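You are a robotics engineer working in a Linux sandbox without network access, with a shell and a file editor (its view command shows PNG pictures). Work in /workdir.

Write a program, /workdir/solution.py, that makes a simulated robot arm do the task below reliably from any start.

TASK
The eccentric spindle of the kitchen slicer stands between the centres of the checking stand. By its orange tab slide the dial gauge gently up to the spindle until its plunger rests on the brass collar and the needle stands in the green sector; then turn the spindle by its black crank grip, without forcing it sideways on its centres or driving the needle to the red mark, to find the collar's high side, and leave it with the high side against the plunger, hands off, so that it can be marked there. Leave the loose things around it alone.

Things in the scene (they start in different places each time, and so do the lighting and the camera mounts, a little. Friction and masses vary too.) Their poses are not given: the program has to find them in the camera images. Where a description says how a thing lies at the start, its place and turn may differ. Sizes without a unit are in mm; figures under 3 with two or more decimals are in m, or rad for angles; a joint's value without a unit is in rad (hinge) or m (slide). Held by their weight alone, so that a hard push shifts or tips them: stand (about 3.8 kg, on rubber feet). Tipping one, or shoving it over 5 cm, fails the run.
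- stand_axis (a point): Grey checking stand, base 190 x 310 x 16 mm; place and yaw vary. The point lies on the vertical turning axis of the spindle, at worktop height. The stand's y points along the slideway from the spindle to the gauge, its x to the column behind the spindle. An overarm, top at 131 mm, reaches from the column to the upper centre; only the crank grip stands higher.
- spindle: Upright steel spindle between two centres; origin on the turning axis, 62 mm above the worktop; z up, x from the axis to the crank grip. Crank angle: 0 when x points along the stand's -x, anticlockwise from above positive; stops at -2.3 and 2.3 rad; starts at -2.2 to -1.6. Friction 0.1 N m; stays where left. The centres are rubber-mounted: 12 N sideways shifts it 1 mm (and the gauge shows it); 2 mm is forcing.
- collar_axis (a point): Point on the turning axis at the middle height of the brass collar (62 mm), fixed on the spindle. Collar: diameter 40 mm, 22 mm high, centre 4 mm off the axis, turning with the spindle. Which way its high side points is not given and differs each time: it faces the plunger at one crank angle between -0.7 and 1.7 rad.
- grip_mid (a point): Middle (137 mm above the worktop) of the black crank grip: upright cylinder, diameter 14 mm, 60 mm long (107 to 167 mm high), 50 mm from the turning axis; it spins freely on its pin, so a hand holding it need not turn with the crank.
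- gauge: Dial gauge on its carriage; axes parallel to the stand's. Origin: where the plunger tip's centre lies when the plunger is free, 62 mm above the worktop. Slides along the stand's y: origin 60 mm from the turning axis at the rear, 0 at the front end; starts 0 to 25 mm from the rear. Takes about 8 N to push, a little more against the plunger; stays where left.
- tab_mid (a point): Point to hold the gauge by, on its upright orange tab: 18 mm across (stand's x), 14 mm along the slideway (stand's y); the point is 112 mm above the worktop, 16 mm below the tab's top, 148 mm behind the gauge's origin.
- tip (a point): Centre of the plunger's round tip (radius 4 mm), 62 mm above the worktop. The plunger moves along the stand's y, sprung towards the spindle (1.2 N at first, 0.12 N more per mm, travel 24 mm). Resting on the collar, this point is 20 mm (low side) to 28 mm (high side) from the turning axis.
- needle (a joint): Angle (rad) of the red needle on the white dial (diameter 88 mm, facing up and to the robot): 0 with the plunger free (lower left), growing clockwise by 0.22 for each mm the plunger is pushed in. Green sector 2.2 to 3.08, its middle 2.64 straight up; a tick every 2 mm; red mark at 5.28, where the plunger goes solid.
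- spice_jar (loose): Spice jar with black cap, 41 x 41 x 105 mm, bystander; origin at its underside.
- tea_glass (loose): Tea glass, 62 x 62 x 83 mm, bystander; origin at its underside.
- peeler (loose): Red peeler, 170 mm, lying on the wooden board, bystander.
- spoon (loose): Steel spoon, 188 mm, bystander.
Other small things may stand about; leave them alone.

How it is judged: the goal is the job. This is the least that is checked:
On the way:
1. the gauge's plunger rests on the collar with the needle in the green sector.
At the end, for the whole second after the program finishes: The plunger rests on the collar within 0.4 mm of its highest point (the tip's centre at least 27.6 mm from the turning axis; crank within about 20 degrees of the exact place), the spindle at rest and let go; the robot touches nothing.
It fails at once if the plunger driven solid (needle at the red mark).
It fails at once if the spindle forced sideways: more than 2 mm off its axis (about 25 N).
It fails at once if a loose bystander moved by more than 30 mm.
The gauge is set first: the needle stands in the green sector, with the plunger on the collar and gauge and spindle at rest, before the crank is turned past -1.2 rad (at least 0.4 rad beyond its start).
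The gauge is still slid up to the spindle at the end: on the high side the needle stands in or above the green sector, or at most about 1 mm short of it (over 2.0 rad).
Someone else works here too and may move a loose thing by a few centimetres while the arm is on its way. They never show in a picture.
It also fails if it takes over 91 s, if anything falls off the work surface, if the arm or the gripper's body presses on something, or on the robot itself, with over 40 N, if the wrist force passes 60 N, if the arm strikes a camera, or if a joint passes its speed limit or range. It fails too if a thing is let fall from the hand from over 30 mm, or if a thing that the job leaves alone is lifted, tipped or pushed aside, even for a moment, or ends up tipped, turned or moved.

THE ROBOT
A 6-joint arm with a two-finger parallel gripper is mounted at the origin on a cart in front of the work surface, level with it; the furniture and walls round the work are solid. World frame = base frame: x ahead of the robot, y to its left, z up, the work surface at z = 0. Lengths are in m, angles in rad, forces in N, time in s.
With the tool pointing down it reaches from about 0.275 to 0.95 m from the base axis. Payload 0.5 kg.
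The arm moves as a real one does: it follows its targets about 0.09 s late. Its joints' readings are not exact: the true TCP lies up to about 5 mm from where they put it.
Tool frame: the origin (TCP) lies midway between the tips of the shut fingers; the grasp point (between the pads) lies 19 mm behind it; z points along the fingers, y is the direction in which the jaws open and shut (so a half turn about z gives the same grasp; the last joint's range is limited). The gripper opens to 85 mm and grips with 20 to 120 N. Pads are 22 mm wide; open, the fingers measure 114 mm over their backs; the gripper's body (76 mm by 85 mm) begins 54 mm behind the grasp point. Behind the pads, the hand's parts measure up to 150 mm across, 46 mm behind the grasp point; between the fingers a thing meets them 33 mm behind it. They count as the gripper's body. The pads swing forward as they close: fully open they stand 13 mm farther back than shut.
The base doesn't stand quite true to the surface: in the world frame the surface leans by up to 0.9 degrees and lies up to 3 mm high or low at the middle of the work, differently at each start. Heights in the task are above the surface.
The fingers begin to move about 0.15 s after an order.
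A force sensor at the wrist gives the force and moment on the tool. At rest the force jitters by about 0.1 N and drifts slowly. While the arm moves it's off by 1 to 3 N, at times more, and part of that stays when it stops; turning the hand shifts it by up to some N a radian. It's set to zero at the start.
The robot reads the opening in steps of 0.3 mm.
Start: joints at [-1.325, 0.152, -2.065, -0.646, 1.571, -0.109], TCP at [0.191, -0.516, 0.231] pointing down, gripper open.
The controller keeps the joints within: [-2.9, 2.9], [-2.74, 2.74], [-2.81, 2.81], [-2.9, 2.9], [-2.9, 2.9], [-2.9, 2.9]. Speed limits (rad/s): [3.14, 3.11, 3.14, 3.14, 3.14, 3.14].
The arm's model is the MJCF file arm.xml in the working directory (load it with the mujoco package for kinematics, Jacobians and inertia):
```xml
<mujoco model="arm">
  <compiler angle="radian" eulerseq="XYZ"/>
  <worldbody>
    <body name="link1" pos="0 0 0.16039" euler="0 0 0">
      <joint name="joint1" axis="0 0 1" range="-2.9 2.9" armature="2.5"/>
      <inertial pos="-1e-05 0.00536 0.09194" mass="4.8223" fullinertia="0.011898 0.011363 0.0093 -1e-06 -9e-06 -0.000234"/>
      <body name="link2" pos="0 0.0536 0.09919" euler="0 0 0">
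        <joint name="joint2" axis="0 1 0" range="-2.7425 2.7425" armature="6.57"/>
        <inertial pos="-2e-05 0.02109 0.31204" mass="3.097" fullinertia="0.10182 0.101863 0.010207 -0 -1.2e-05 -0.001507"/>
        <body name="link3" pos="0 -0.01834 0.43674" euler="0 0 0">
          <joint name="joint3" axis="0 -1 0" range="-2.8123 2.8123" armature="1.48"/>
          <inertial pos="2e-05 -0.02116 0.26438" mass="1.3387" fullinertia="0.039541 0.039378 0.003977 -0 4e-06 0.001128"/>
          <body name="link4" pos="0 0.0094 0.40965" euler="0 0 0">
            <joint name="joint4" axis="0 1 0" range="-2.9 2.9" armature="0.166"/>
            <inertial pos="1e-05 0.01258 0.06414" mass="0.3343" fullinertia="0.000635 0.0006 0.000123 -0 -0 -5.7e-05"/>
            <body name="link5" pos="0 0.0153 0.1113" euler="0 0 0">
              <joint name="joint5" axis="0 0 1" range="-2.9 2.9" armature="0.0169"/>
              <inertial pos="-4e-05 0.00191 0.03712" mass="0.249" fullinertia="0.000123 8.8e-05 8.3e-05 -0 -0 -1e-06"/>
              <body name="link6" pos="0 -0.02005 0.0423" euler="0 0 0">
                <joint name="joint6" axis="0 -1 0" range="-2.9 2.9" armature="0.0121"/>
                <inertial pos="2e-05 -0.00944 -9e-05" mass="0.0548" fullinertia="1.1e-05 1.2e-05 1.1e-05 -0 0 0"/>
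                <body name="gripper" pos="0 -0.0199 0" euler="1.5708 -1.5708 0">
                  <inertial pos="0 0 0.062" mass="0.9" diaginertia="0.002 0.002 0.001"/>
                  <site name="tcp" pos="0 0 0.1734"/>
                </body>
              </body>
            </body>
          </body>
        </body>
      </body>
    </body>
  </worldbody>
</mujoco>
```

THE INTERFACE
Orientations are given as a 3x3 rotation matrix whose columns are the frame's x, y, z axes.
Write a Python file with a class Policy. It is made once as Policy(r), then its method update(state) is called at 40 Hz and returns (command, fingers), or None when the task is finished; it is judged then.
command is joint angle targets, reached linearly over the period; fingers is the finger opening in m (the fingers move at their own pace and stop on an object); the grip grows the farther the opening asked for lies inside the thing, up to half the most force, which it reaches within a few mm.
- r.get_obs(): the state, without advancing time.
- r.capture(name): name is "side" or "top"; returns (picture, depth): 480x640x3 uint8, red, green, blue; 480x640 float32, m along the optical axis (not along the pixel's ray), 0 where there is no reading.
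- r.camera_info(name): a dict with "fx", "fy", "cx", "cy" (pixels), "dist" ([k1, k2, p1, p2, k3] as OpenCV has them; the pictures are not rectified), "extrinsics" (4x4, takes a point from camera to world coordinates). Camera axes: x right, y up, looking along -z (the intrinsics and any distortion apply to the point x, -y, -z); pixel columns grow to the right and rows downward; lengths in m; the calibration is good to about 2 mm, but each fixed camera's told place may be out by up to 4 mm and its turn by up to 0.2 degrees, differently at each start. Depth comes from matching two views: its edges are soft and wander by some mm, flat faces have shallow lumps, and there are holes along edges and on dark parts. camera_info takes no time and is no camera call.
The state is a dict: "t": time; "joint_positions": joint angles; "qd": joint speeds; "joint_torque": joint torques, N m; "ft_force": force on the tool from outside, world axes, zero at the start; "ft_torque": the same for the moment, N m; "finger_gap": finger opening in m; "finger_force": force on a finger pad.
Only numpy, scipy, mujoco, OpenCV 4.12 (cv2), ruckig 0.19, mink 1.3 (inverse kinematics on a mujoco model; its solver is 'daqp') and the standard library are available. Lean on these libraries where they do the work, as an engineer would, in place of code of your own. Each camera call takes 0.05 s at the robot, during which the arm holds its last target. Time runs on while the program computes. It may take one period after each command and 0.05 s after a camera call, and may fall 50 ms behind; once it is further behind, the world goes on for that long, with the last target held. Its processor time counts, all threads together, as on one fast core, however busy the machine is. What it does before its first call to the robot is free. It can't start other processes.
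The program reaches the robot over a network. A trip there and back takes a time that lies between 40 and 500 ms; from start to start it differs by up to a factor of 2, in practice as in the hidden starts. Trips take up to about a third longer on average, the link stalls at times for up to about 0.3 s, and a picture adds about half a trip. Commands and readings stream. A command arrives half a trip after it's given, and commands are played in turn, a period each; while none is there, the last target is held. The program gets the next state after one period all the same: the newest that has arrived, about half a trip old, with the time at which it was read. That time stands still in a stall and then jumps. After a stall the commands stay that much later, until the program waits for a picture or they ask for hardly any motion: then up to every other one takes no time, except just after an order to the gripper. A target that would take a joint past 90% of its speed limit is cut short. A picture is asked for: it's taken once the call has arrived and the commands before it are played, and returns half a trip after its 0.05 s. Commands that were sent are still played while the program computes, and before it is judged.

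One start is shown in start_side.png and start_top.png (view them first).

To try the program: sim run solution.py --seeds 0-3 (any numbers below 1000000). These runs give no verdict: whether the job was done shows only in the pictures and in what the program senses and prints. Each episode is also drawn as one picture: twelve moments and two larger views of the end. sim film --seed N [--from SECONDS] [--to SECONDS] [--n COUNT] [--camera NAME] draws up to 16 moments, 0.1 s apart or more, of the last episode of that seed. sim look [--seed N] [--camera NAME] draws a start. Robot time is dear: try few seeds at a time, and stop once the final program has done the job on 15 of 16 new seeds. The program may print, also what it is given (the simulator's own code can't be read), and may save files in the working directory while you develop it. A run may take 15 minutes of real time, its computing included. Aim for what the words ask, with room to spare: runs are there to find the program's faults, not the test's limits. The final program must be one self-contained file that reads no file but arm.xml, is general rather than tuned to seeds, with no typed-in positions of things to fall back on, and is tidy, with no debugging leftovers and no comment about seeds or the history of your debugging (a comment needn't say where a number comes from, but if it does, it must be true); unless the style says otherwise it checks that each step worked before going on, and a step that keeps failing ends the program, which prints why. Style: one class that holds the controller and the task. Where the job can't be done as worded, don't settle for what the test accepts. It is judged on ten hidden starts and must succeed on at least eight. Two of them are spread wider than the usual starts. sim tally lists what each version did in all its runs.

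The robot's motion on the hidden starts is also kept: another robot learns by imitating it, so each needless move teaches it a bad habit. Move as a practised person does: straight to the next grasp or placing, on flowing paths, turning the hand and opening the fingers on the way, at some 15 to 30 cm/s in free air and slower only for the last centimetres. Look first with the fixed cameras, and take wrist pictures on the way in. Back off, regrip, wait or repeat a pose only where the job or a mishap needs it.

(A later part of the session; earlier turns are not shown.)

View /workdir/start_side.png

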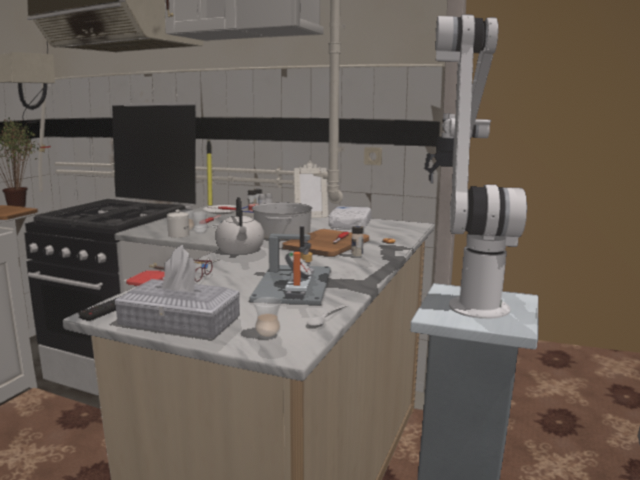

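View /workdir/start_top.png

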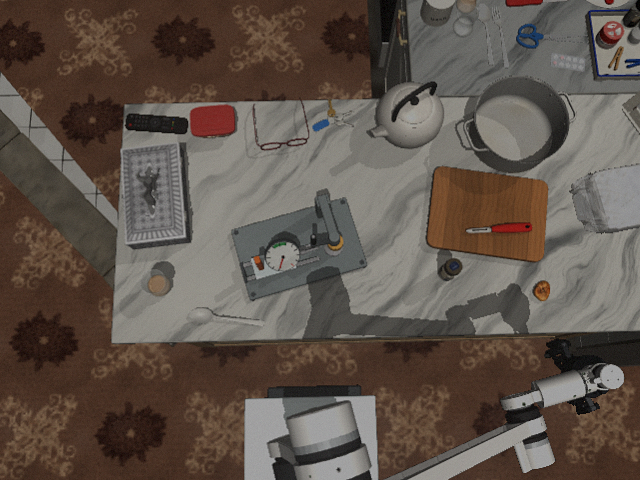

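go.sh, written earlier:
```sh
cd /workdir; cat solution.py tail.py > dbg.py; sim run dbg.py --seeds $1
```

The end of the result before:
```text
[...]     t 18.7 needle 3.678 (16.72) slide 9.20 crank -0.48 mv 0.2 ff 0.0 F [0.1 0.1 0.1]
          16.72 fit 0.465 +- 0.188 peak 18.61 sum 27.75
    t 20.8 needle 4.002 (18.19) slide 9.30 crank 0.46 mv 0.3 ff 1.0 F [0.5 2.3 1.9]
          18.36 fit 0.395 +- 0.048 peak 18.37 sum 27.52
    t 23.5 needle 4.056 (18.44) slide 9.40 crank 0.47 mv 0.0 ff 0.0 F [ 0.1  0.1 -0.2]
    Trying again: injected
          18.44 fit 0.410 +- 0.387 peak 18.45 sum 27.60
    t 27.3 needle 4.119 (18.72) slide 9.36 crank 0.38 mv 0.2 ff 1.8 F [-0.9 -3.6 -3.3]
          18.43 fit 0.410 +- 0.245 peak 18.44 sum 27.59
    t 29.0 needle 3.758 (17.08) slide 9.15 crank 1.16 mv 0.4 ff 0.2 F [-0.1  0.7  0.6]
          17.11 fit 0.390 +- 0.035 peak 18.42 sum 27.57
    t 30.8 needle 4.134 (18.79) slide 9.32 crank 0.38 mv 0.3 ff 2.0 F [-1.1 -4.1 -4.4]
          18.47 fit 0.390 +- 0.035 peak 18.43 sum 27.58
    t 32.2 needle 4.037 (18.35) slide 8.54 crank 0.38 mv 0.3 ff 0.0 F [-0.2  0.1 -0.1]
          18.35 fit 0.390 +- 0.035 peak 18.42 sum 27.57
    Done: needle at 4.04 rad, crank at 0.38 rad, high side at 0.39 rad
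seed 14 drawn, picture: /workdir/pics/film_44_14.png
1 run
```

```bash
cd /workdir && awk 'length>105{print FILENAME": "FNR": "length}' solution.py; python - <<'E'
import re
s=open('solution.py').read()
for n in set(re.findall(r'\b[A-Z][A-Z_]{1,}\b',s))|set(re.findall(r'def (\w+)',s))|set(re.findall(r'self\.(\w+) =',s)):
    if len(re.findall(r'\b'+n+r'\b',s))<2: print('once:',n)
E
python -m pyflakes solution.py 2>&1 | head; sim run solution.py --seeds 100-103
```

```text
once: __init__
once: TM_CCORR
once: BORDER_REPLICATE
once: INTER_NEAREST
once: INTER_CUBIC
seed 100: ran (15.98 s, 0.11 s of it while the program computed)
  peaks (forces smoothed over 0.04 s; joint_speed as a share of its limit): {'wrist_N': 15.52, 'joint_speed': 0.33}
  printed:
    Done: needle at 3.81 rad, crank at 0.31 rad, high side at 0.24 rad
seed 101: ran (14.75 s, 0.12 s of it while the program computed)
  peaks (forces smoothed over 0.04 s; joint_speed as a share of its limit): {'wrist_N': 15.64, 'joint_speed': 0.28}
  printed:
    Done: needle at 3.49 rad, crank at -0.52 rad, high side at -0.51 rad
seed 102: ran (21.82 s, 0.12 s of it while the program computed)
  peaks (forces smoothed over 0.04 s; joint_speed as a share of its limit): {'wrist_N': 16.64, 'joint_speed': 0.36}; upsets: ['stand was moved 26 mm at 4.7 s']
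  printed:
    Trying again: the stand has moved by 26 mm
    Done: needle at 4.17 rad, crank at 0.51 rad, high side at 0.57 rad
seed 103: ran (17.68 s, 0.12 s of it while the program computed)
  peaks (forces smoothed over 0.04 s; joint_speed as a share of its limit): {'wrist_N': 15.09, 'joint_speed': 0.44}; upsets: ['stand was moved 18 mm at 2.4 s']
  printed:
    Done: needle at 4.33 rad, crank at 1.48 rad, high side at 1.50 rad
seed 100 drawn, picture: /workdir/pics/film_48_100.png
seed 101 drawn, picture: /workdir/pics/film_48_101.png
seed 102 drawn, picture: /workdir/pics/film_48_102.png
seed 103 drawn, picture: /workdir/pics/film_48_103.png
4 run
```

View /workdir/pics/film_48_102.png

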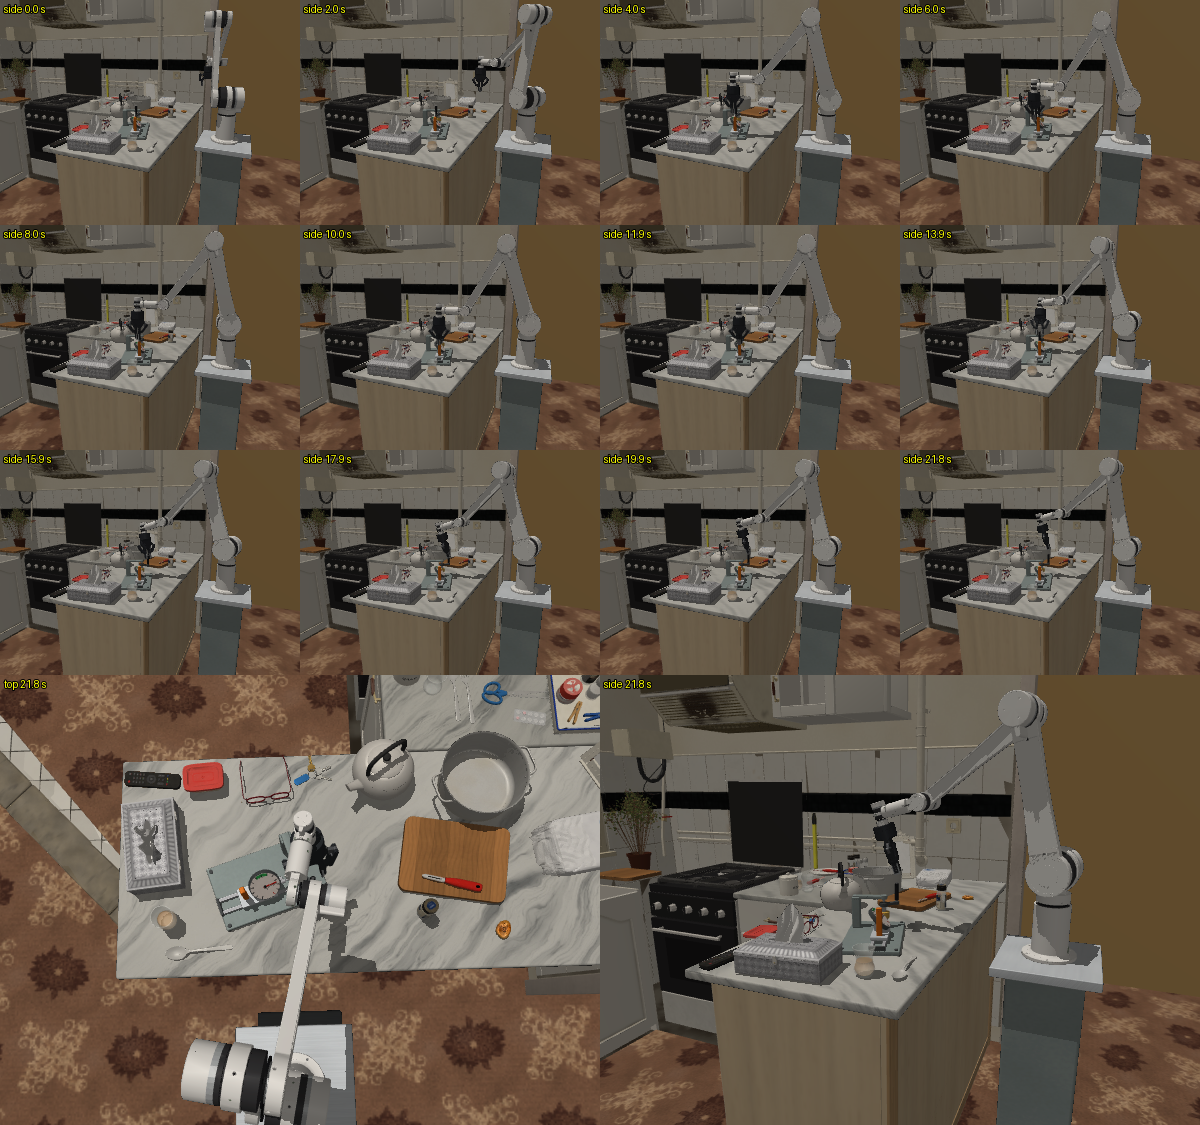

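```bash
cd /workdir && sim run solution.py --seeds 104-109
```

```text
seed 104: ran (16.74 s, 0.17 s of it while the program computed)
  peaks (forces smoothed over 0.04 s; joint_speed as a share of its limit): {'wrist_N': 11.02, 'joint_speed': 0.37}
  printed:
    Done: needle at 3.78 rad, crank at -0.10 rad, high side at -0.07 rad
seed 105: ran (21.14 s, 0.12 s of it while the program computed)
  peaks (forces smoothed over 0.04 s; joint_speed as a share of its limit): {'wrist_N': 28.79, 'joint_speed': 0.43}; upsets: ['stand was moved 29 mm at 6.2 s']
  printed:
    Trying again: the stand has moved by 30 mm
    Done: needle at 4.34 rad, crank at 1.23 rad, high side at 1.20 rad
seed 106: ran (17.87 s, 0.12 s of it while the program computed)
  peaks (forces smoothed over 0.04 s; joint_speed as a share of its limit): {'wrist_N': 14.75, 'joint_speed': 0.43}
  printed:
    Done: needle at 4.33 rad, crank at 1.36 rad, high side at 1.39 rad
seed 107: ran (17.76 s, 0.12 s of it while the program computed)
  peaks (forces smoothed over 0.04 s; joint_speed as a share of its limit): {'wrist_N': 16.25, 'joint_speed': 0.45}
  printed:
    Done: needle at 4.35 rad, crank at 1.49 rad, high side at 1.52 rad
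seed 108: ran (17.99 s, 0.1 s of it while the program computed)
  peaks (forces smoothed over 0.04 s; joint_speed as a share of its limit): {'wrist_N': 15.32, 'joint_speed': 0.44}; upsets: ['stand was moved 27 mm at 2.6 s']
  printed:
    Done: needle at 4.30 rad, crank at 1.51 rad, high side at 1.52 rad
seed 109: ran (17.93 s, 0.12 s of it while the program computed)
  peaks (forces smoothed over 0.04 s; joint_speed as a share of its limit): {'wrist_N': 17.04, 'joint_speed': 0.42}
  printed:
    Done: needle at 4.26 rad, crank at 1.21 rad, high side at 1.23 rad
seed 104 drawn, picture: /workdir/pics/film_54_104.png
seed 105 drawn, picture: /workdir/pics/film_54_105.png
seed 106 drawn, picture: /workdir/pics/film_54_106.png
seed 107 drawn, picture: /workdir/pics/film_54_107.png
seed 108 drawn, picture: /workdir/pics/film_54_108.png
seed 109 drawn, picture: /workdir/pics/film_54_109.png
6 run
```

```bash
cd /workdir && sim film --seed 105 --from 5.6 --to 9.5 --n 16 --camera top; sim film --seed 105 --from 5.6 --to 9.5 --n 12 --camera side
```

```text
picture: /workdir/pics/part_2_105.png
picture: /workdir/pics/part_3_105.png
```

View /workdir/pics/part_2_105.png

View /workdir/pics/part_3_105.png

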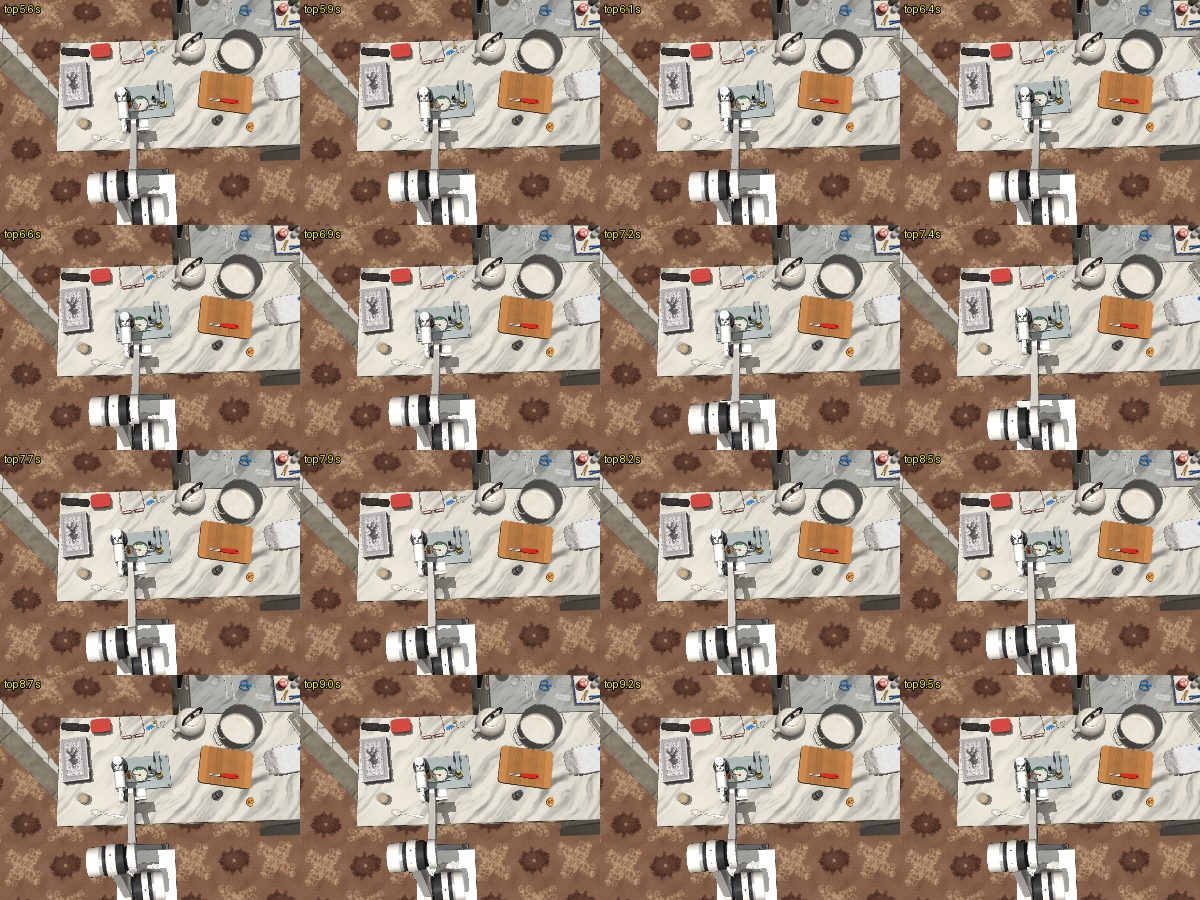

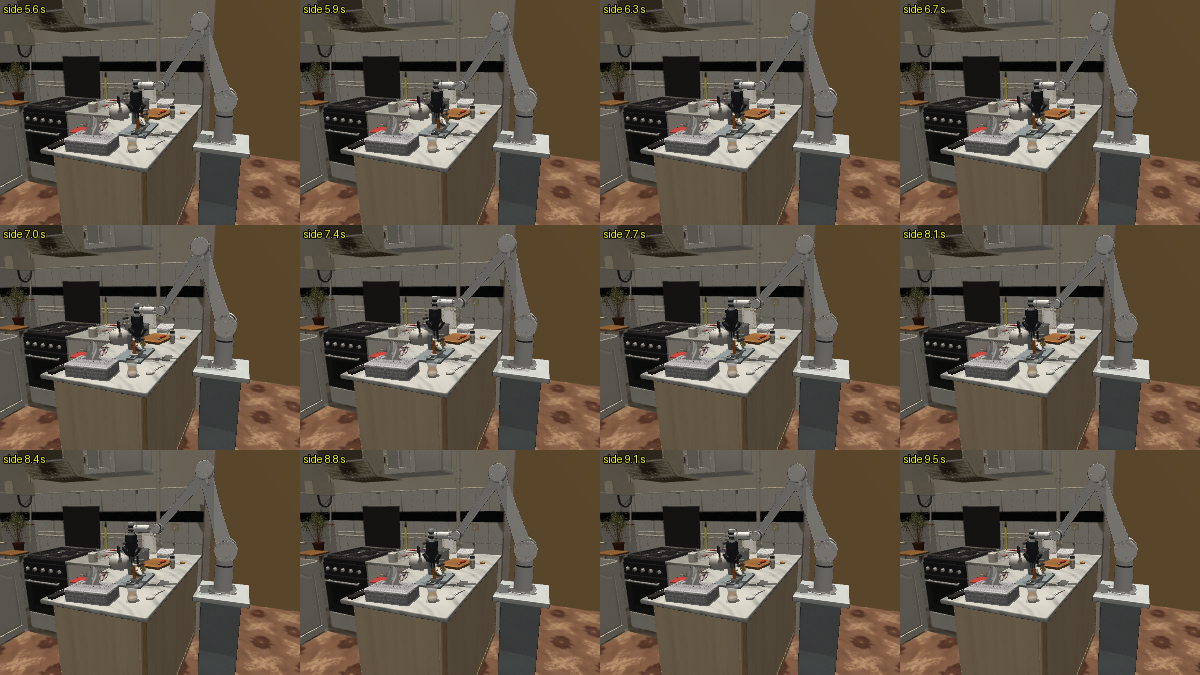

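```bash
cd /workdir && sh go.sh 105; cat pl.py
```

```text
seed 105: ran (21.19 s, 0.17 s of it while the program computed)
  peaks (forces smoothed over 0.04 s; joint_speed as a share of its limit): {'wrist_N': 28.79, 'joint_speed': 0.43}; upsets: ['stand was moved 29 mm at 6.2 s']
  printed:
    run 22209 t 4.0 [ 0.54  -0.093  0.007] yaw 0.06 slide 38.0 crank -1.97 flip 1 mv 0.2 shift [-3.6 -2.2 -4.3]
    Trying again: the stand has moved by 30 mm
    run 22209 t 8.0 [ 0.563 -0.075  0.007] yaw 0.06 slide 0.0 crank -1.97 flip 1 mv 0.1 shift [-4.1 -1.9 -4.3]
    t 8.0 needle 1.244 (5.65) slide 14.07 crank -1.97 mv 0.1 ff 0.0 F [-0.1 -0.1  0.2]
    t 10.1 needle 2.100 (9.55) slide 9.96 crank -1.97 mv 0.5 ff 5.2 F [ 0.3 10.5  0.4]
    t 11.1 needle 2.627 (11.94) slide 8.24 crank -1.97 mv 0.1 ff 5.3 F [-1.9 10.8  4. ]
    t 13.0 needle 2.628 (11.95) slide 7.98 crank -1.97 mv 0.5 ff 0.0 F [-0.1 -0.1  0.1]
    t 15.9 needle 3.290 (14.96) slide 8.12 crank -0.51 mv 0.2 ff 0.0 F [-0.  -0.1  0.1]
          14.96 fit 1.215 +- 0.052 peak 19.91 sum 27.90
    t 18.3 needle 4.297 (19.53) slide 8.10 crank 1.23 mv 0.1 ff 1.9 F [-2.6  2.8  1.6]
          19.77 fit 1.200 +- 0.049 peak 19.82 sum 27.80
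    t 19.8 needle 4.341 (19.73) slide 7.48 crank 1.23 mv 0.6 ff 0.0 F [-0.4 -0.3 -0.2]
          19.73 fit 1.195 +- 0.048 peak 19.79 sum 27.77
    Done: needle at 4.34 rad, crank at 1.23 rad, high side at 1.20 rad
seed 105 drawn, picture: /workdir/pics/film_55_105.png
1 run
from lib import *
import sys,mujoco; np.set_printoptions(suppress=True,linewidth=200)
m=mujoco.MjModel.from_xml_path('arm.xml'); dd=mujoco.MjData(m)
def fk(q): dd.qpos[:]=q; mujoco.mj_kinematics(m,dd); return dd.site_xpos[0].copy()
r=pickle.load(open('data/r%03d.pkl'%int(sys.argv[1]),'rb')); A,o=r['axes'],r['origin']; c=Cam(r['info'])
st=int(sys.argv[2]) if len(sys.argv)>2 else 4
for s,(q,f) in r['log'][::st]:
    g=lambda q:((fk(q)-o-r['shift'])@A*1e3).round(1)
    print('%.2f'%s['t'],g(q),g(s['joint_positions']),(s['ft_force']@A).round(1),'%.1f %.1f %.0f q6 %.2f'%(f*1e3,s['finger_gap']*1e3,s['finger_force'],q[5]))
u,v=c.proj(o+A@[0,.08,.1]).astype(int)
cv2.imwrite('t.png',grid([cv2.resize(p['im'][v-65:v+65,u-80:u+80],None,fx=4,fy=4,interpolation=cv2.INTER_CUBIC) for p in r['pics']],3)[...,::-1])
```

```bash
cd /workdir && python pl.py 22209 2 | awk '$1>1.5 && $1<8.2'; ls -t data/*.pkl | head -30
```

```text
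1.51 [-261.6 -204.1  231.8] [-306.1 -276.3  232.4] [-0.1 -0.5  0.9] 4.0 14.6 0 q6 0.37
1.55 [-253.7 -191.4  231.8] [-299.6 -265.9  232.4] [-0.2 -0.2 -0.1] 4.0 8.2 0 q6 0.41
1.58 [-245.9 -178.8  231.8] [-294.3 -257.3  232.5] [ 0.8 -0.8 -0.2] 4.0 4.7 0 q6 0.46
1.65 [-238.  -166.1  231.7] [-283.7 -240.4  232.8] [-1.   0.4  0.3] 4.0 4.1 0 q6 0.50
1.71 [-230.2 -153.5  231.5] [-274.4 -225.6  233. ] [-0.  -0.4  0.2] 4.0 4.1 0 q6 0.54
1.76 [-222.3 -140.8  231.3] [-266.5 -212.9  233.1] [-0.2 -0.5 -1.1] 4.0 4.1 0 q6 0.59
1.80 [-214.5 -128.1  231.1] [-259.9 -202.4  233.2] [ 1.2 -1.  -0.2] 4.0 4.1 0 q6 0.63
1.87 [-206.7 -115.4  230.7] [-249.4 -185.5  233.2] [-0.3  0.4 -0.8] 4.0 4.1 0 q6 0.68
1.91 [-198.9 -102.8  230.4] [-242.8 -175.   233.1] [-1.2  0.4 -0.1] 4.0 4.1 0 q6 0.72
1.96 [-191.1  -90.1  229.9] [-234.9 -162.3  233. ] [-1.  -0.5  0.6] 4.0 4.1 0 q6 0.77
2.01 [-183.3  -77.4  229.4] [-227.1 -149.6  232.8] [-0.3 -0.   0.7] 4.0 4.1 0 q6 0.82
2.06 [-175.5  -64.7  228.9] [-219.2 -136.9  232.6] [-0.8 -0.  -0.5] 4.0 4.1 0 q6 0.86
2.12 [-167.8  -52.   228.2] [-210.1 -122.1  232.3] [ 0.1 -0.7  0.1] 4.0 4.1 0 q6 0.91
2.16 [-160.   -39.3  227.5] [-203.7 -111.4  231.9] [ 0.  -0.1  0.2] 4.0 4.1 0 q6 0.96
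2.19 [-152.3  -26.6  226.6] [-198.7 -102.8  231.7] [ 0.8 -0.3  0.3] 4.0 4.1 0 q6 1.00
2.26 [-144.6  -13.9  225.7] [-188.8  -85.5  231.7] [ 1.  -0.   0.3] 4.0 4.1 0 q6 1.05
2.31 [-136.9   -1.1  224.6] [-181.7  -72.4  231.4] [-0.1 -1.1  0.7] 4.0 4.1 0 q6 1.09
2.36 [-129.2   11.6  223.5] [-174.9  -59.1  230.2] [ 1.  -0.6  0.2] 4.0 4.1 0 q6 1.13
2.40 [-121.5   24.3  222.2] [-169.3  -48.1  228.8] [-0.6 -0.4 -0.1] 4.0 4.1 0 q6 1.17
2.46 [-113.8   37.   220.7] [-160.8  -33.2  227.4] [-0.2 -0.4  0.2] 4.0 4.1 0 q6 1.22
2.51 [-106.2   49.7  219.1] [-153.2  -20.6  226.5] [-0.   0.4 -0.3] 4.0 4.1 0 q6 1.26
2.56 [-98.6  62.3 217.3] [-145.5   -8.   225.6] [ 0.3 -0.3 -0.3] 4.0 4.1 0 q6 1.29
2.58 [-91.   75.  215.3] [-141.6   -1.8  225.1] [-0.1 -0.3  0.6] 4.0 4.1 0 q6 1.33
2.65 [-83.4  87.6 213.1] [-131.4   15.   223.7] [-0.8 -0.2 -0. ] 4.0 4.1 0 q6 1.37
2.72 [-75.9 100.2 210.5] [-121.3   31.8  222. ] [-0.2 -0.7  0.1] 4.0 4.1 0 q6 1.40
2.76 [-68.4 112.8 207.7] [-115.    42.2  220.8] [-0.3 -0.7  1.2] 4.0 4.1 0 q6 1.44
2.78 [-61.  125.2 204.4] [-111.2   48.5  220. ] [0.4 0.2 0.9] 4.0 4.1 0 q6 1.47
2.78 [-53.9 137.3 200.7] [-111.2   48.5  220. ] [0.4 0.2 0.9] 4.0 4.1 0 q6 1.50
2.90 [-47.2 148.6 196.6] [-93.5  77.8 215.8] [0.7 0.2 0.2] 4.0 4.1 0 q6 1.52
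2.95 [-41.1 158.9 192.2] [-86.   90.2 213.6] [1.1 0.8 0.1] 4.0 4.1 0 q6 1.54
3.00 [-35.8 167.9 187.4] [-80.4  99.7 211.3] [-0.  -0.5 -0.6] 4.0 4.1 0 q6 1.56
3.06 [-31.2 175.6 182.4] [-74.3 110.4 208.9] [-1.1 -1.9  0.1] 4.0 4.1 0 q6 1.58
3.09 [-27.5 181.9 177.1] [-69.8 117.7 207.6] [-0.3 -0.8 -0.2] 4.0 4.1 0 q6 1.59
3.14 [-24.7 186.8 171.8] [-62.6 129.4 204.9] [-0.3 -0.6 -0.5] 4.0 4.1 0 q6 1.60
3.21 [-22.7 190.2 166.5] [-53.  144.9 199.9] [0.4 0.1 0.2] 4.0 4.1 0 q6 1.60
3.24 [-21.5 192.2 161.7] [-48.7 152.1 196.9] [ 0.6 -0.   0. ] 4.0 4.1 0 q6 1.61
3.31 [-20.9 193.2 157.8] [-41.1 165.2 190.6] [ 0.8 -0.6  0.5] 4.0 4.1 0 q6 1.61
3.36 [-20.7 193.6 155. ] [-36.2 173.5 185.5] [0.7 0.2 0.7] 4.0 4.1 0 q6 1.61
3.41 [-20.6 193.7 153.3] [-32.2 180.4 180.3] [0.3 0.7 0.5] 4.0 4.1 0 q6 1.61
3.46 [-20.6 193.7 152.6] [-29.1 185.8 174.9] [ 0.   0.8 -0. ] 4.0 4.1 0 q6 1.61
3.52 [-20.6 193.7 152.4] [-26.5 190.3 168.7] [0.1 0.4 0. ] 4.0 4.1 0 q6 1.61
3.56 [-20.6 193.7 152.4] [-25.3 192.3 164.5] [0.2 0.7 0.6] 4.0 4.1 0 q6 1.61
3.61 [-20.6 193.7 152.4] [-24.1 193.5 159.9] [ 0.3  0.4 -0.4] 4.0 4.1 0 q6 1.61
3.65 [-20.6 193.7 152.4] [-23.3 193.9 156.9] [ 0.6  0.3 -0.5] 4.0 4.1 0 q6 1.61
3.72 [-20.6 193.7 152.3] [-22.5 194.  153.9] [ 0.4  0.1 -0.5] 4.0 4.1 0 q6 1.61
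4.01 [-20.8 193.6 152.2] [-20.9 194.1 153.3] [0.2 0.1 0.2] 4.0 4.1 0 q6 1.61
4.05 [-21.2 193.4 151.6] [-20.8 194.1 153.2] [0.1 0.  0.1] 4.0 4.1 0 q6 1.61
4.11 [-22.2 192.8 150.4] [-20.8 194.2 153. ] [-0. -0. -0.] 4.0 4.1 0 q6 1.61
4.17 [-23.6 192.  148. ] [-20.8 194.2 152.7] [ 0.3 -0.   0.1] 4.0 4.1 0 q6 1.61
4.21 [-24.1 191.7 143.9] [-20.8 194.1 152.6] [-0.  -0.1  0. ] 4.0 4.1 0 q6 1.61
4.24 [-24.1 191.7 138.8] [-20.8 194.2 152.5] [0. 0. 0.] 4.0 4.1 0 q6 1.61
4.31 [-24.1 191.7 133.2] [-20.2 194.2 152.6] [0.  0.1 0.1] 4.0 4.1 0 q6 1.61
4.36 [-24.1 191.7 127.4] [-19.5 194.2 152.8] [0.2 0.2 0.5] 4.0 4.1 0 q6 1.61
4.40 [-24.1 191.7 121.8] [-19.5 193.9 151.8] [ 0.7 -0.2  0.8] 4.0 4.1 0 q6 1.61
4.44 [-24.1 191.7 116.7] [-20.2 193.5 149.1] [-0.1 -0.1  1.1] 4.0 4.1 0 q6 1.61
4.51 [-24.1 191.6 112.6] [-21.8 193.1 142. ] [ 0.1 -0.3  0.2] 4.0 4.1 0 q6 1.61
4.56 [-24.1 190.4 110.2] [-22.6 192.8 135.8] [ 0.5  0.3 -0. ] 4.0 4.1 0 q6 1.61
4.58 [-24.1 188.7 110. ] [-22.8 192.7 132.6] [ 0.2  0.2 -0.2] 4.0 4.1 0 q6 1.60
4.66 [-24.1 187.9 110. ] [-23.4 192.5 122.9] [0.6 0.6 0.2] 4.0 4.1 0 q6 1.60
4.72 [-24.1 187.7 110. ] [-23.8 192.4 116.3] [ 0.8  0.2 -0.1] 4.0 4.1 0 q6 1.60
4.76 [-24.1 187.7 110. ] [-24.1 192.1 112.4] [ 0.8 -0.  -0.2] 4.0 4.1 0 q6 1.60
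4.81 [-24.1 187.7 110. ] [-24.5 191.2 109.2] [ 0.1  0.6 -0.7] 4.0 4.1 0 q6 1.60
4.86 [-24.1 187.5 110. ] [-24.8 189.7 108.1] [-0.  -0.2 -0.8] 4.0 4.1 0 q6 1.60
4.91 [-24.1 187.1 110. ] [-24.5 188.5 108.1] [-0.2 -0.3  0. ] 4.0 4.1 0 q6 1.60
4.96 [-24.1 186.4 109.9] [-24.3 187.9 108.2] [ 0.1 -0.1 -0.2] 4.0 4.1 0 q6 1.60
5.02 [-24.1 185.5 109.8] [-24.3 187.6 108.2] [0.1 0.1 0. ] 4.0 4.1 0 q6 1.60
5.06 [-24.1 184.2 109.7] [-24.3 187.6 108.2] [0.2 0.3 0.1] 4.0 4.1 0 q6 1.59
5.08 [-24.1 182.7 109.6] [-24.3 187.5 108.2] [ 0.   0.  -0.1] 4.0 4.1 0 q6 1.59
5.17 [-24.1 181.  109.5] [-24.3 187.  108.4] [0.  0.4 0.2] 4.0 4.1 0 q6 1.59
5.19 [-24.1 179.1 109.3] [-24.3 186.7 108.5] [0.1 0.2 0.2] 4.0 4.1 0 q6 1.58
5.27 [-24.1 177.1 109.2] [-24.2 185.3 108.9] [0.3 0.3 0.2] 4.0 4.1 0 q6 1.58
5.31 [-24.1 175.2 109. ] [-24.2 184.9 109. ] [ 0.7  3.7 -1.1] 4.0 4.1 2 q6 1.58
5.36 [-24.1 173.2 108.8] [-24.3 184.8 109.1] [ 1.3  8.7 -1.8] 4.0 4.1 4 q6 1.57
5.41 [-24.1 171.2 108.7] [-24.3 183.8 109.1] [ 1.1  8.8 -1.6] 4.0 4.1 4 q6 1.57
5.44 [-24.1 169.3 108.5] [-24.2 182.8 109.1] [ 0.3  8.7 -0.5] 4.0 4.1 4 q6 1.57
5.49 [-24.1 167.3 108.4] [-24.2 181.1 109. ] [-0.4  9.1  0.8] 4.0 4.1 4 q6 1.56
5.57 [-24.1 165.4 108.2] [-24.1 178.2 109. ] [-1.   8.7  2.6] 4.0 4.1 4 q6 1.56
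5.59 [-24.1 163.6 108.1] [-24.  177.3 109. ] [-1.6  9.   3.1] 4.0 4.1 4 q6 1.56
5.66 [-24.1 161.9 107.9] [-24.  174.7 108.9] [-2.5  9.1  4.2] 4.0 4.1 4 q6 1.55
5.71 [-24.1 160.5 107.8] [-23.9 172.7 108.9] [-3.   8.8  5.4] 4.0 4.1 4 q6 1.55
5.77 [-24.1 159.4 107.7] [-23.9 170.5 108.9] [-4.   9.1  7.3] 4.0 4.1 4 q6 1.55
5.80 [-24.1 158.6 107.7] [-23.8 169.2 108.9] [-5.1  9.1  7.5] 4.0 4.1 4 q6 1.55
5.86 [-24.1 158.1 107.6] [-23.7 167.  108.8] [-3.1  9.1  6.7] 4.0 4.1 5 q6 1.55
5.91 [-24.1 157.8 107.6] [-23.6 165.5 108.8] [-4.9 10.   8.6] 4.0 4.1 5 q6 1.54
5.97 [-24.1 157.7 107.6] [-23.6 163.9 108.7] [-4.9  9.9  8.5] 4.0 4.1 5 q6 1.54
6.01 [-24.1 157.7 107.6] [-23.5 163.  108.7] [-4.2  9.9  7.8] 4.0 4.1 5 q6 1.54
6.05 [-24.1 157.7 107.6] [-23.5 162.3 108.7] [-4.8 10.2  8.7] 4.0 4.1 5 q6 1.54
6.10 [-24.1 157.7 107.6] [-23.4 161.6 108.7] [-5.3 10.   9.2] 4.0 4.1 5 q6 1.54
6.17 [-24.1 157.7 107.6] [-23.4 161.2 108.7] [-4.1 10.1  8. ] 4.0 4.1 5 q6 1.54
6.21 [-24.1 157.7 107.6] [-24.1 160.8 108.3] [-31.1   5.9  27. ] 4.0 4.1 16 q6 1.54
6.24 [-24.1 157.7 107.6] [-24.8 160.4 108.1] [-13.8   3.6  13.8] 4.0 4.1 7 q6 1.54
6.58 [-24.1 157.7 107.7] [-25.2 159.3 107.7] [-3.7  4.2  0.4] 4.0 4.1 2 q6 1.54
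6.62 [-24.1 157.7 108. ] [-25.2 159.3 107.8] [-3.7  4.2  0.5] 4.0 4.1 2 q6 1.54
6.67 [-24.1 157.7 109. ] [-25.2 159.3 107.7] [-3.4  4.   0.6] 4.0 4.1 2 q6 1.54
6.72 [-24.1 157.7 111. ] [-25.2 159.3 107.7] [-3.7  4.1  0.5] 4.0 4.1 2 q6 1.54
6.78 [-24.1 157.7 114. ] [-25.2 159.3 107.7] [-3.7  4.2  0.4] 4.0 4.1 2 q6 1.54
6.81 [-24.1 157.7 118.2] [-25.2 159.3 107.7] [-3.4  3.9  0.4] 4.0 4.1 2 q6 1.54
6.88 [-24.  157.8 123.4] [-25.2 159.3 107.7] [-3.5  4.   0.3] 4.0 4.1 2 q6 1.54
6.92 [-23.9 158.  129.6] [-25.4 159.  107.8] [-0.6  1.3 -0.9] 4.0 4.1 0 q6 1.54
6.97 [-23.5 158.4 136.4] [-25.8 158.2 108.6] [ 0.4 -0.2 -0.4] 4.0 4.1 0 q6 1.55
7.02 [-22.4 159.7 143.5] [-26.6 157.9 109.9] [ 0.4  0.4 -0.6] 4.0 4.1 0 q6 1.55
7.07 [-19.7 163.1 149.2] [-27.3 157.7 112.9] [-0.2 -0.4 -0.6] 4.0 4.1 0 q6 1.56
7.12 [-15.5 168.2 151.8] [-27.  157.7 118.8] [ 0.1 -0.4 -0.8] 4.0 4.1 0 q6 1.57
7.17 [-11.3 173.2 152.7] [-26.3 157.7 124.2] [ 0.3 -0.5 -0. ] 4.0 4.1 0 q6 1.58
7.22 [ -7.7 177.6 152.9] [-25.3 157.7 132.6] [-0.2 -0.2 -0. ] 4.0 4.1 0 q6 1.58
7.26 [ -4.7 181.2 153. ] [-24.6 157.7 137.6] [-0.  -0.4  0. ] 4.0 4.1 0 q6 1.59
7.33 [ -2.5 184.  153. ] [-21.6 159.2 147.2] [ 0.1 -1.   0.2] 4.0 4.1 0 q6 1.59
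7.38 [ -0.9 185.9 153. ] [-17.3 162.9 152.5] [ 0.2 -0.9  0.6] 4.0 4.1 0 q6 1.60
7.42 [  0.1 187.  153. ] [-12.4 167.9 156.1] [ 0.2 -0.7  0.8] 4.0 4.1 0 q6 1.60
7.47 [  0.5 187.5 153. ] [ -7.9 173.2 157.6] [0.4 0.2 1.3] 4.0 4.1 0 q6 1.60
7.52 [  0.6 187.7 153. ] [ -5.1 177.1 157.2] [0.4 0.3 0.7] 4.0 4.1 0 q6 1.60
7.58 [  0.6 187.7 153. ] [ -2.5 181.6 155.4] [0.3 0.3 0.2] 4.0 4.1 0 q6 1.60
7.63 [  0.6 187.7 153. ] [ -1.1 184.7 153.7] [ 0.3  0.4 -0.4] 4.0 4.1 0 q6 1.60
7.67 [  0.6 187.7 153. ] [ -0.5 185.9 153. ] [ 0.6  0.1 -0.2] 4.0 4.1 0 q6 1.60
7.73 [  0.6 187.7 153. ] [  0.1 187.1 152.5] [ 0.2  0.1 -0.3] 4.0 4.1 0 q6 1.60
8.05 [  0.6 187.6 152.8] [  0.2 187.5 152.6] [ 0.1 -0.2  0.1] 4.0 4.1 0 q6 1.60
8.10 [  0.5 187.3 152.1] [  0.3 187.5 152.7] [-0.1 -0.2  0. ] 4.0 4.1 0 q6 1.60
8.15 [  0.3 186.7 150.6] [  0.4 187.5 152.8] [ 0.1 -0.2  0.1] 4.0 4.1 0 q6 1.60
8.19 [  0.1 185.8 147.8] [  0.5 187.5 152.9] [ 0.1 -0.2 -0.1] 4.0 4.1 0 q6 1.60
data/r22209.pkl
data/r40711.pkl
data/r16723.pkl
data/r12102.pkl
data/r8293.pkl
data/r43903.pkl
data/r29811.pkl
data/r58427.pkl
data/r31422.pkl
data/r19541.pkl
data/r38159.pkl
data/r63626.pkl
data/r54350.pkl
data/r9486.pkl
data/r28544.pkl
data/r25583.pkl
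data/r37081.pkl
data/r53435.pkl
data/r61361.pkl
data/r842.pkl
data/r2272.pkl
data/r4627.pkl
data/r9009.pkl
data/r18591.pkl
data/r26661.pkl
data/r20575.pkl
data/r30843.pkl
data/r2400.pkl
data/r001.pkl
data/r000.pkl
```

```bash
cd /workdir && sim run solution.py --seeds 110-115
```

```text
seed 110: ran (16.09 s, 0.12 s of it while the program computed)
  peaks (forces smoothed over 0.04 s; joint_speed as a share of its limit): {'wrist_N': 14.6, 'joint_speed': 0.28}
  printed:
    Done: needle at 3.59 rad, crank at -0.40 rad, high side at -0.37 rad
seed 111: ran (16.99 s, 0.12 s of it while the program computed)
  peaks (forces smoothed over 0.04 s; joint_speed as a share of its limit): {'wrist_N': 16.46, 'joint_speed': 0.44}
  printed:
    Done: needle at 4.34 rad, crank at 1.40 rad, high side at 1.45 rad
seed 112: ran (17.16 s, 0.12 s of it while the program computed)
  peaks (forces smoothed over 0.04 s; joint_speed as a share of its limit): {'wrist_N': 15.43, 'joint_speed': 0.38}
  printed:
    Done: needle at 4.25 rad, crank at 0.64 rad, high side at 0.55 rad
seed 113: ran (16.45 s, 0.12 s of it while the program computed)
  peaks (forces smoothed over 0.04 s; joint_speed as a share of its limit): {'wrist_N': 15.06, 'joint_speed': 0.29}
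  printed:
    Done: needle at 3.26 rad, crank at -0.72 rad, high side at -0.71 rad
seed 114: ran (16.04 s, 0.07 s of it while the program computed)
  peaks (forces smoothed over 0.04 s; joint_speed as a share of its limit): {'wrist_N': 11.41, 'joint_speed': 0.3}
  printed:
    Done: needle at 3.91 rad, crank at 0.05 rad, high side at 0.12 rad
seed 115: ran (17.73 s, 0.12 s of it while the program computed)
  peaks (forces smoothed over 0.04 s; joint_speed as a share of its limit): {'wrist_N': 15.8, 'joint_speed': 0.44}
  printed:
    Done: needle at 4.25 rad, crank at 1.40 rad, high side at 1.42 rad
seed 110 drawn, picture: /workdir/pics/film_61_110.png
seed 111 drawn, picture: /workdir/pics/film_61_111.png
seed 112 drawn, picture: /workdir/pics/film_61_112.png
seed 113 drawn, picture: /workdir/pics/film_61_113.png
seed 114 drawn, picture: /workdir/pics/film_61_114.png
seed 115 drawn, picture: /workdir/pics/film_61_115.png
6 run
```

View /workdir/pics/film_61_112.png

```bash
cd /workdir && sim tally; python - <<'E'
import cv2,glob,numpy as np
ims=[]
for s in range(100,116):
    f=sorted(glob.glob(f'pics/film_*_{s}.png'))[0]; im=cv2.imread(f)[675:,:600][60:330,80:560].copy()
    cv2.putText(im,str(s),(5,25),0,.8,(0,255,255),2); ims.append(im)
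cv2.imwrite('t.png',np.vstack([np.hstack(ims[i:i+4]) for i in range(0,16,4)]))
E
```

View /workdir/t.png

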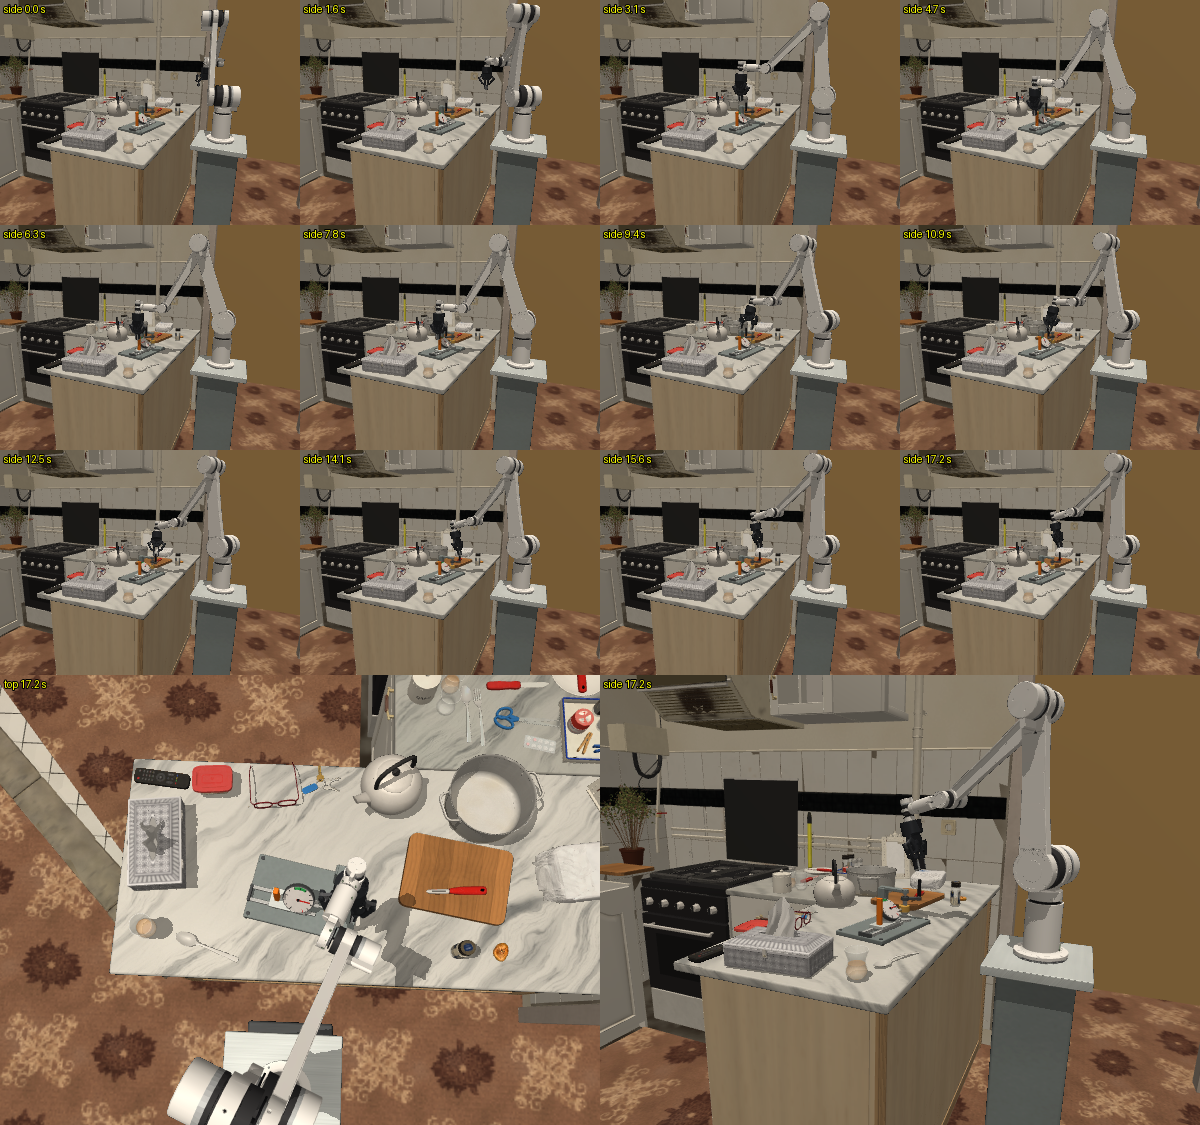

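```text
versions 1-2: 13 runs
version 3, dbg.py: 4 runs, on seeds 1-4; peak wrist force 29 N, highest fall 0 mm, largest shift of a thing to be left alone 0 mm
version 4, dbg.py: 2 runs, on seeds 2,4; peak wrist force 29 N, highest fall 0 mm, largest shift of a thing to be left alone 0 mm
version 5, dbg.py: 4 runs, on seeds 1-4; peak wrist force 25 N, highest fall 0 mm, largest shift of a thing to be left alone 0 mm
version 6, dbg.py: 1 runs, on seeds 1; peak wrist force 23 N, highest fall 0 mm, largest shift of a thing to be left alone 0 mm
version 7, dbg.py: 4 runs, on seeds 4-7; peak wrist force 44 N, highest fall 0 mm, largest shift of a thing to be left alone 0 mm
version 8, dbg.py: 4 runs, on seeds 4-7; peak wrist force 20 N, highest fall 0 mm, largest shift of a thing to be left alone 0 mm
version 9, dbg.py: 6 runs, on seeds 12-17; peak wrist force 53 N, highest fall 0 mm, largest shift of a thing to be left alone 0 mm
version 10, dbg.py: 3 runs, on seeds 1-2,15; peak wrist force 16 N, highest fall 0 mm, largest shift of a thing to be left alone 0 mm
version 11, dbg.py: 2 runs, on seeds 13-14; peak wrist force 21 N, highest fall 0 mm, largest shift of a thing to be left alone 0 mm
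version 12, dbg.py: 1 runs, on seeds 14; peak wrist force 21 N, highest fall 0 mm, largest shift of a thing to be left alone 0 mm
version 13, solution.py as it stands: 16 runs, on seeds 100-115; peak wrist force 29 N, highest fall 0 mm, largest shift of a thing to be left alone 0 mm
version 14, dbg.py: 1 runs, on seeds 105; peak wrist force 29 N, highest fall 0 mm, largest shift of a thing to be left alone 0 mm
```

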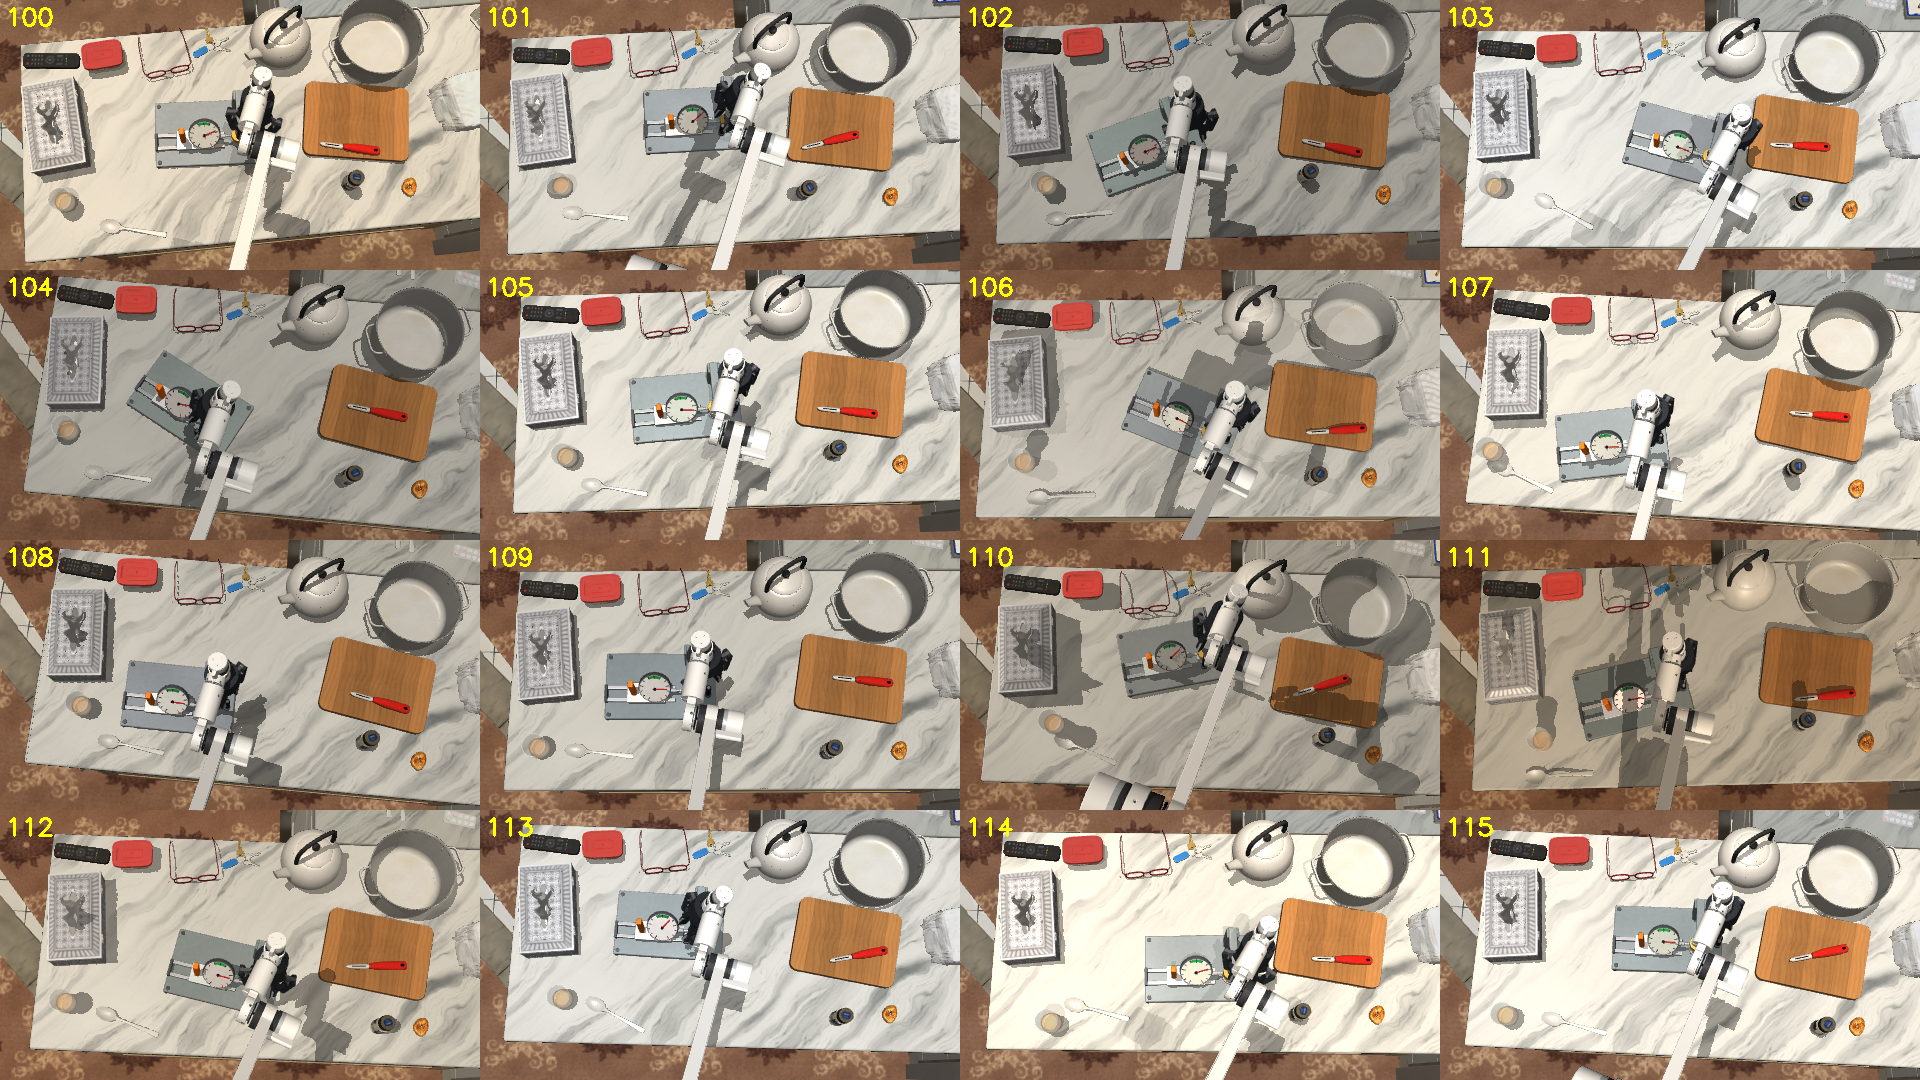

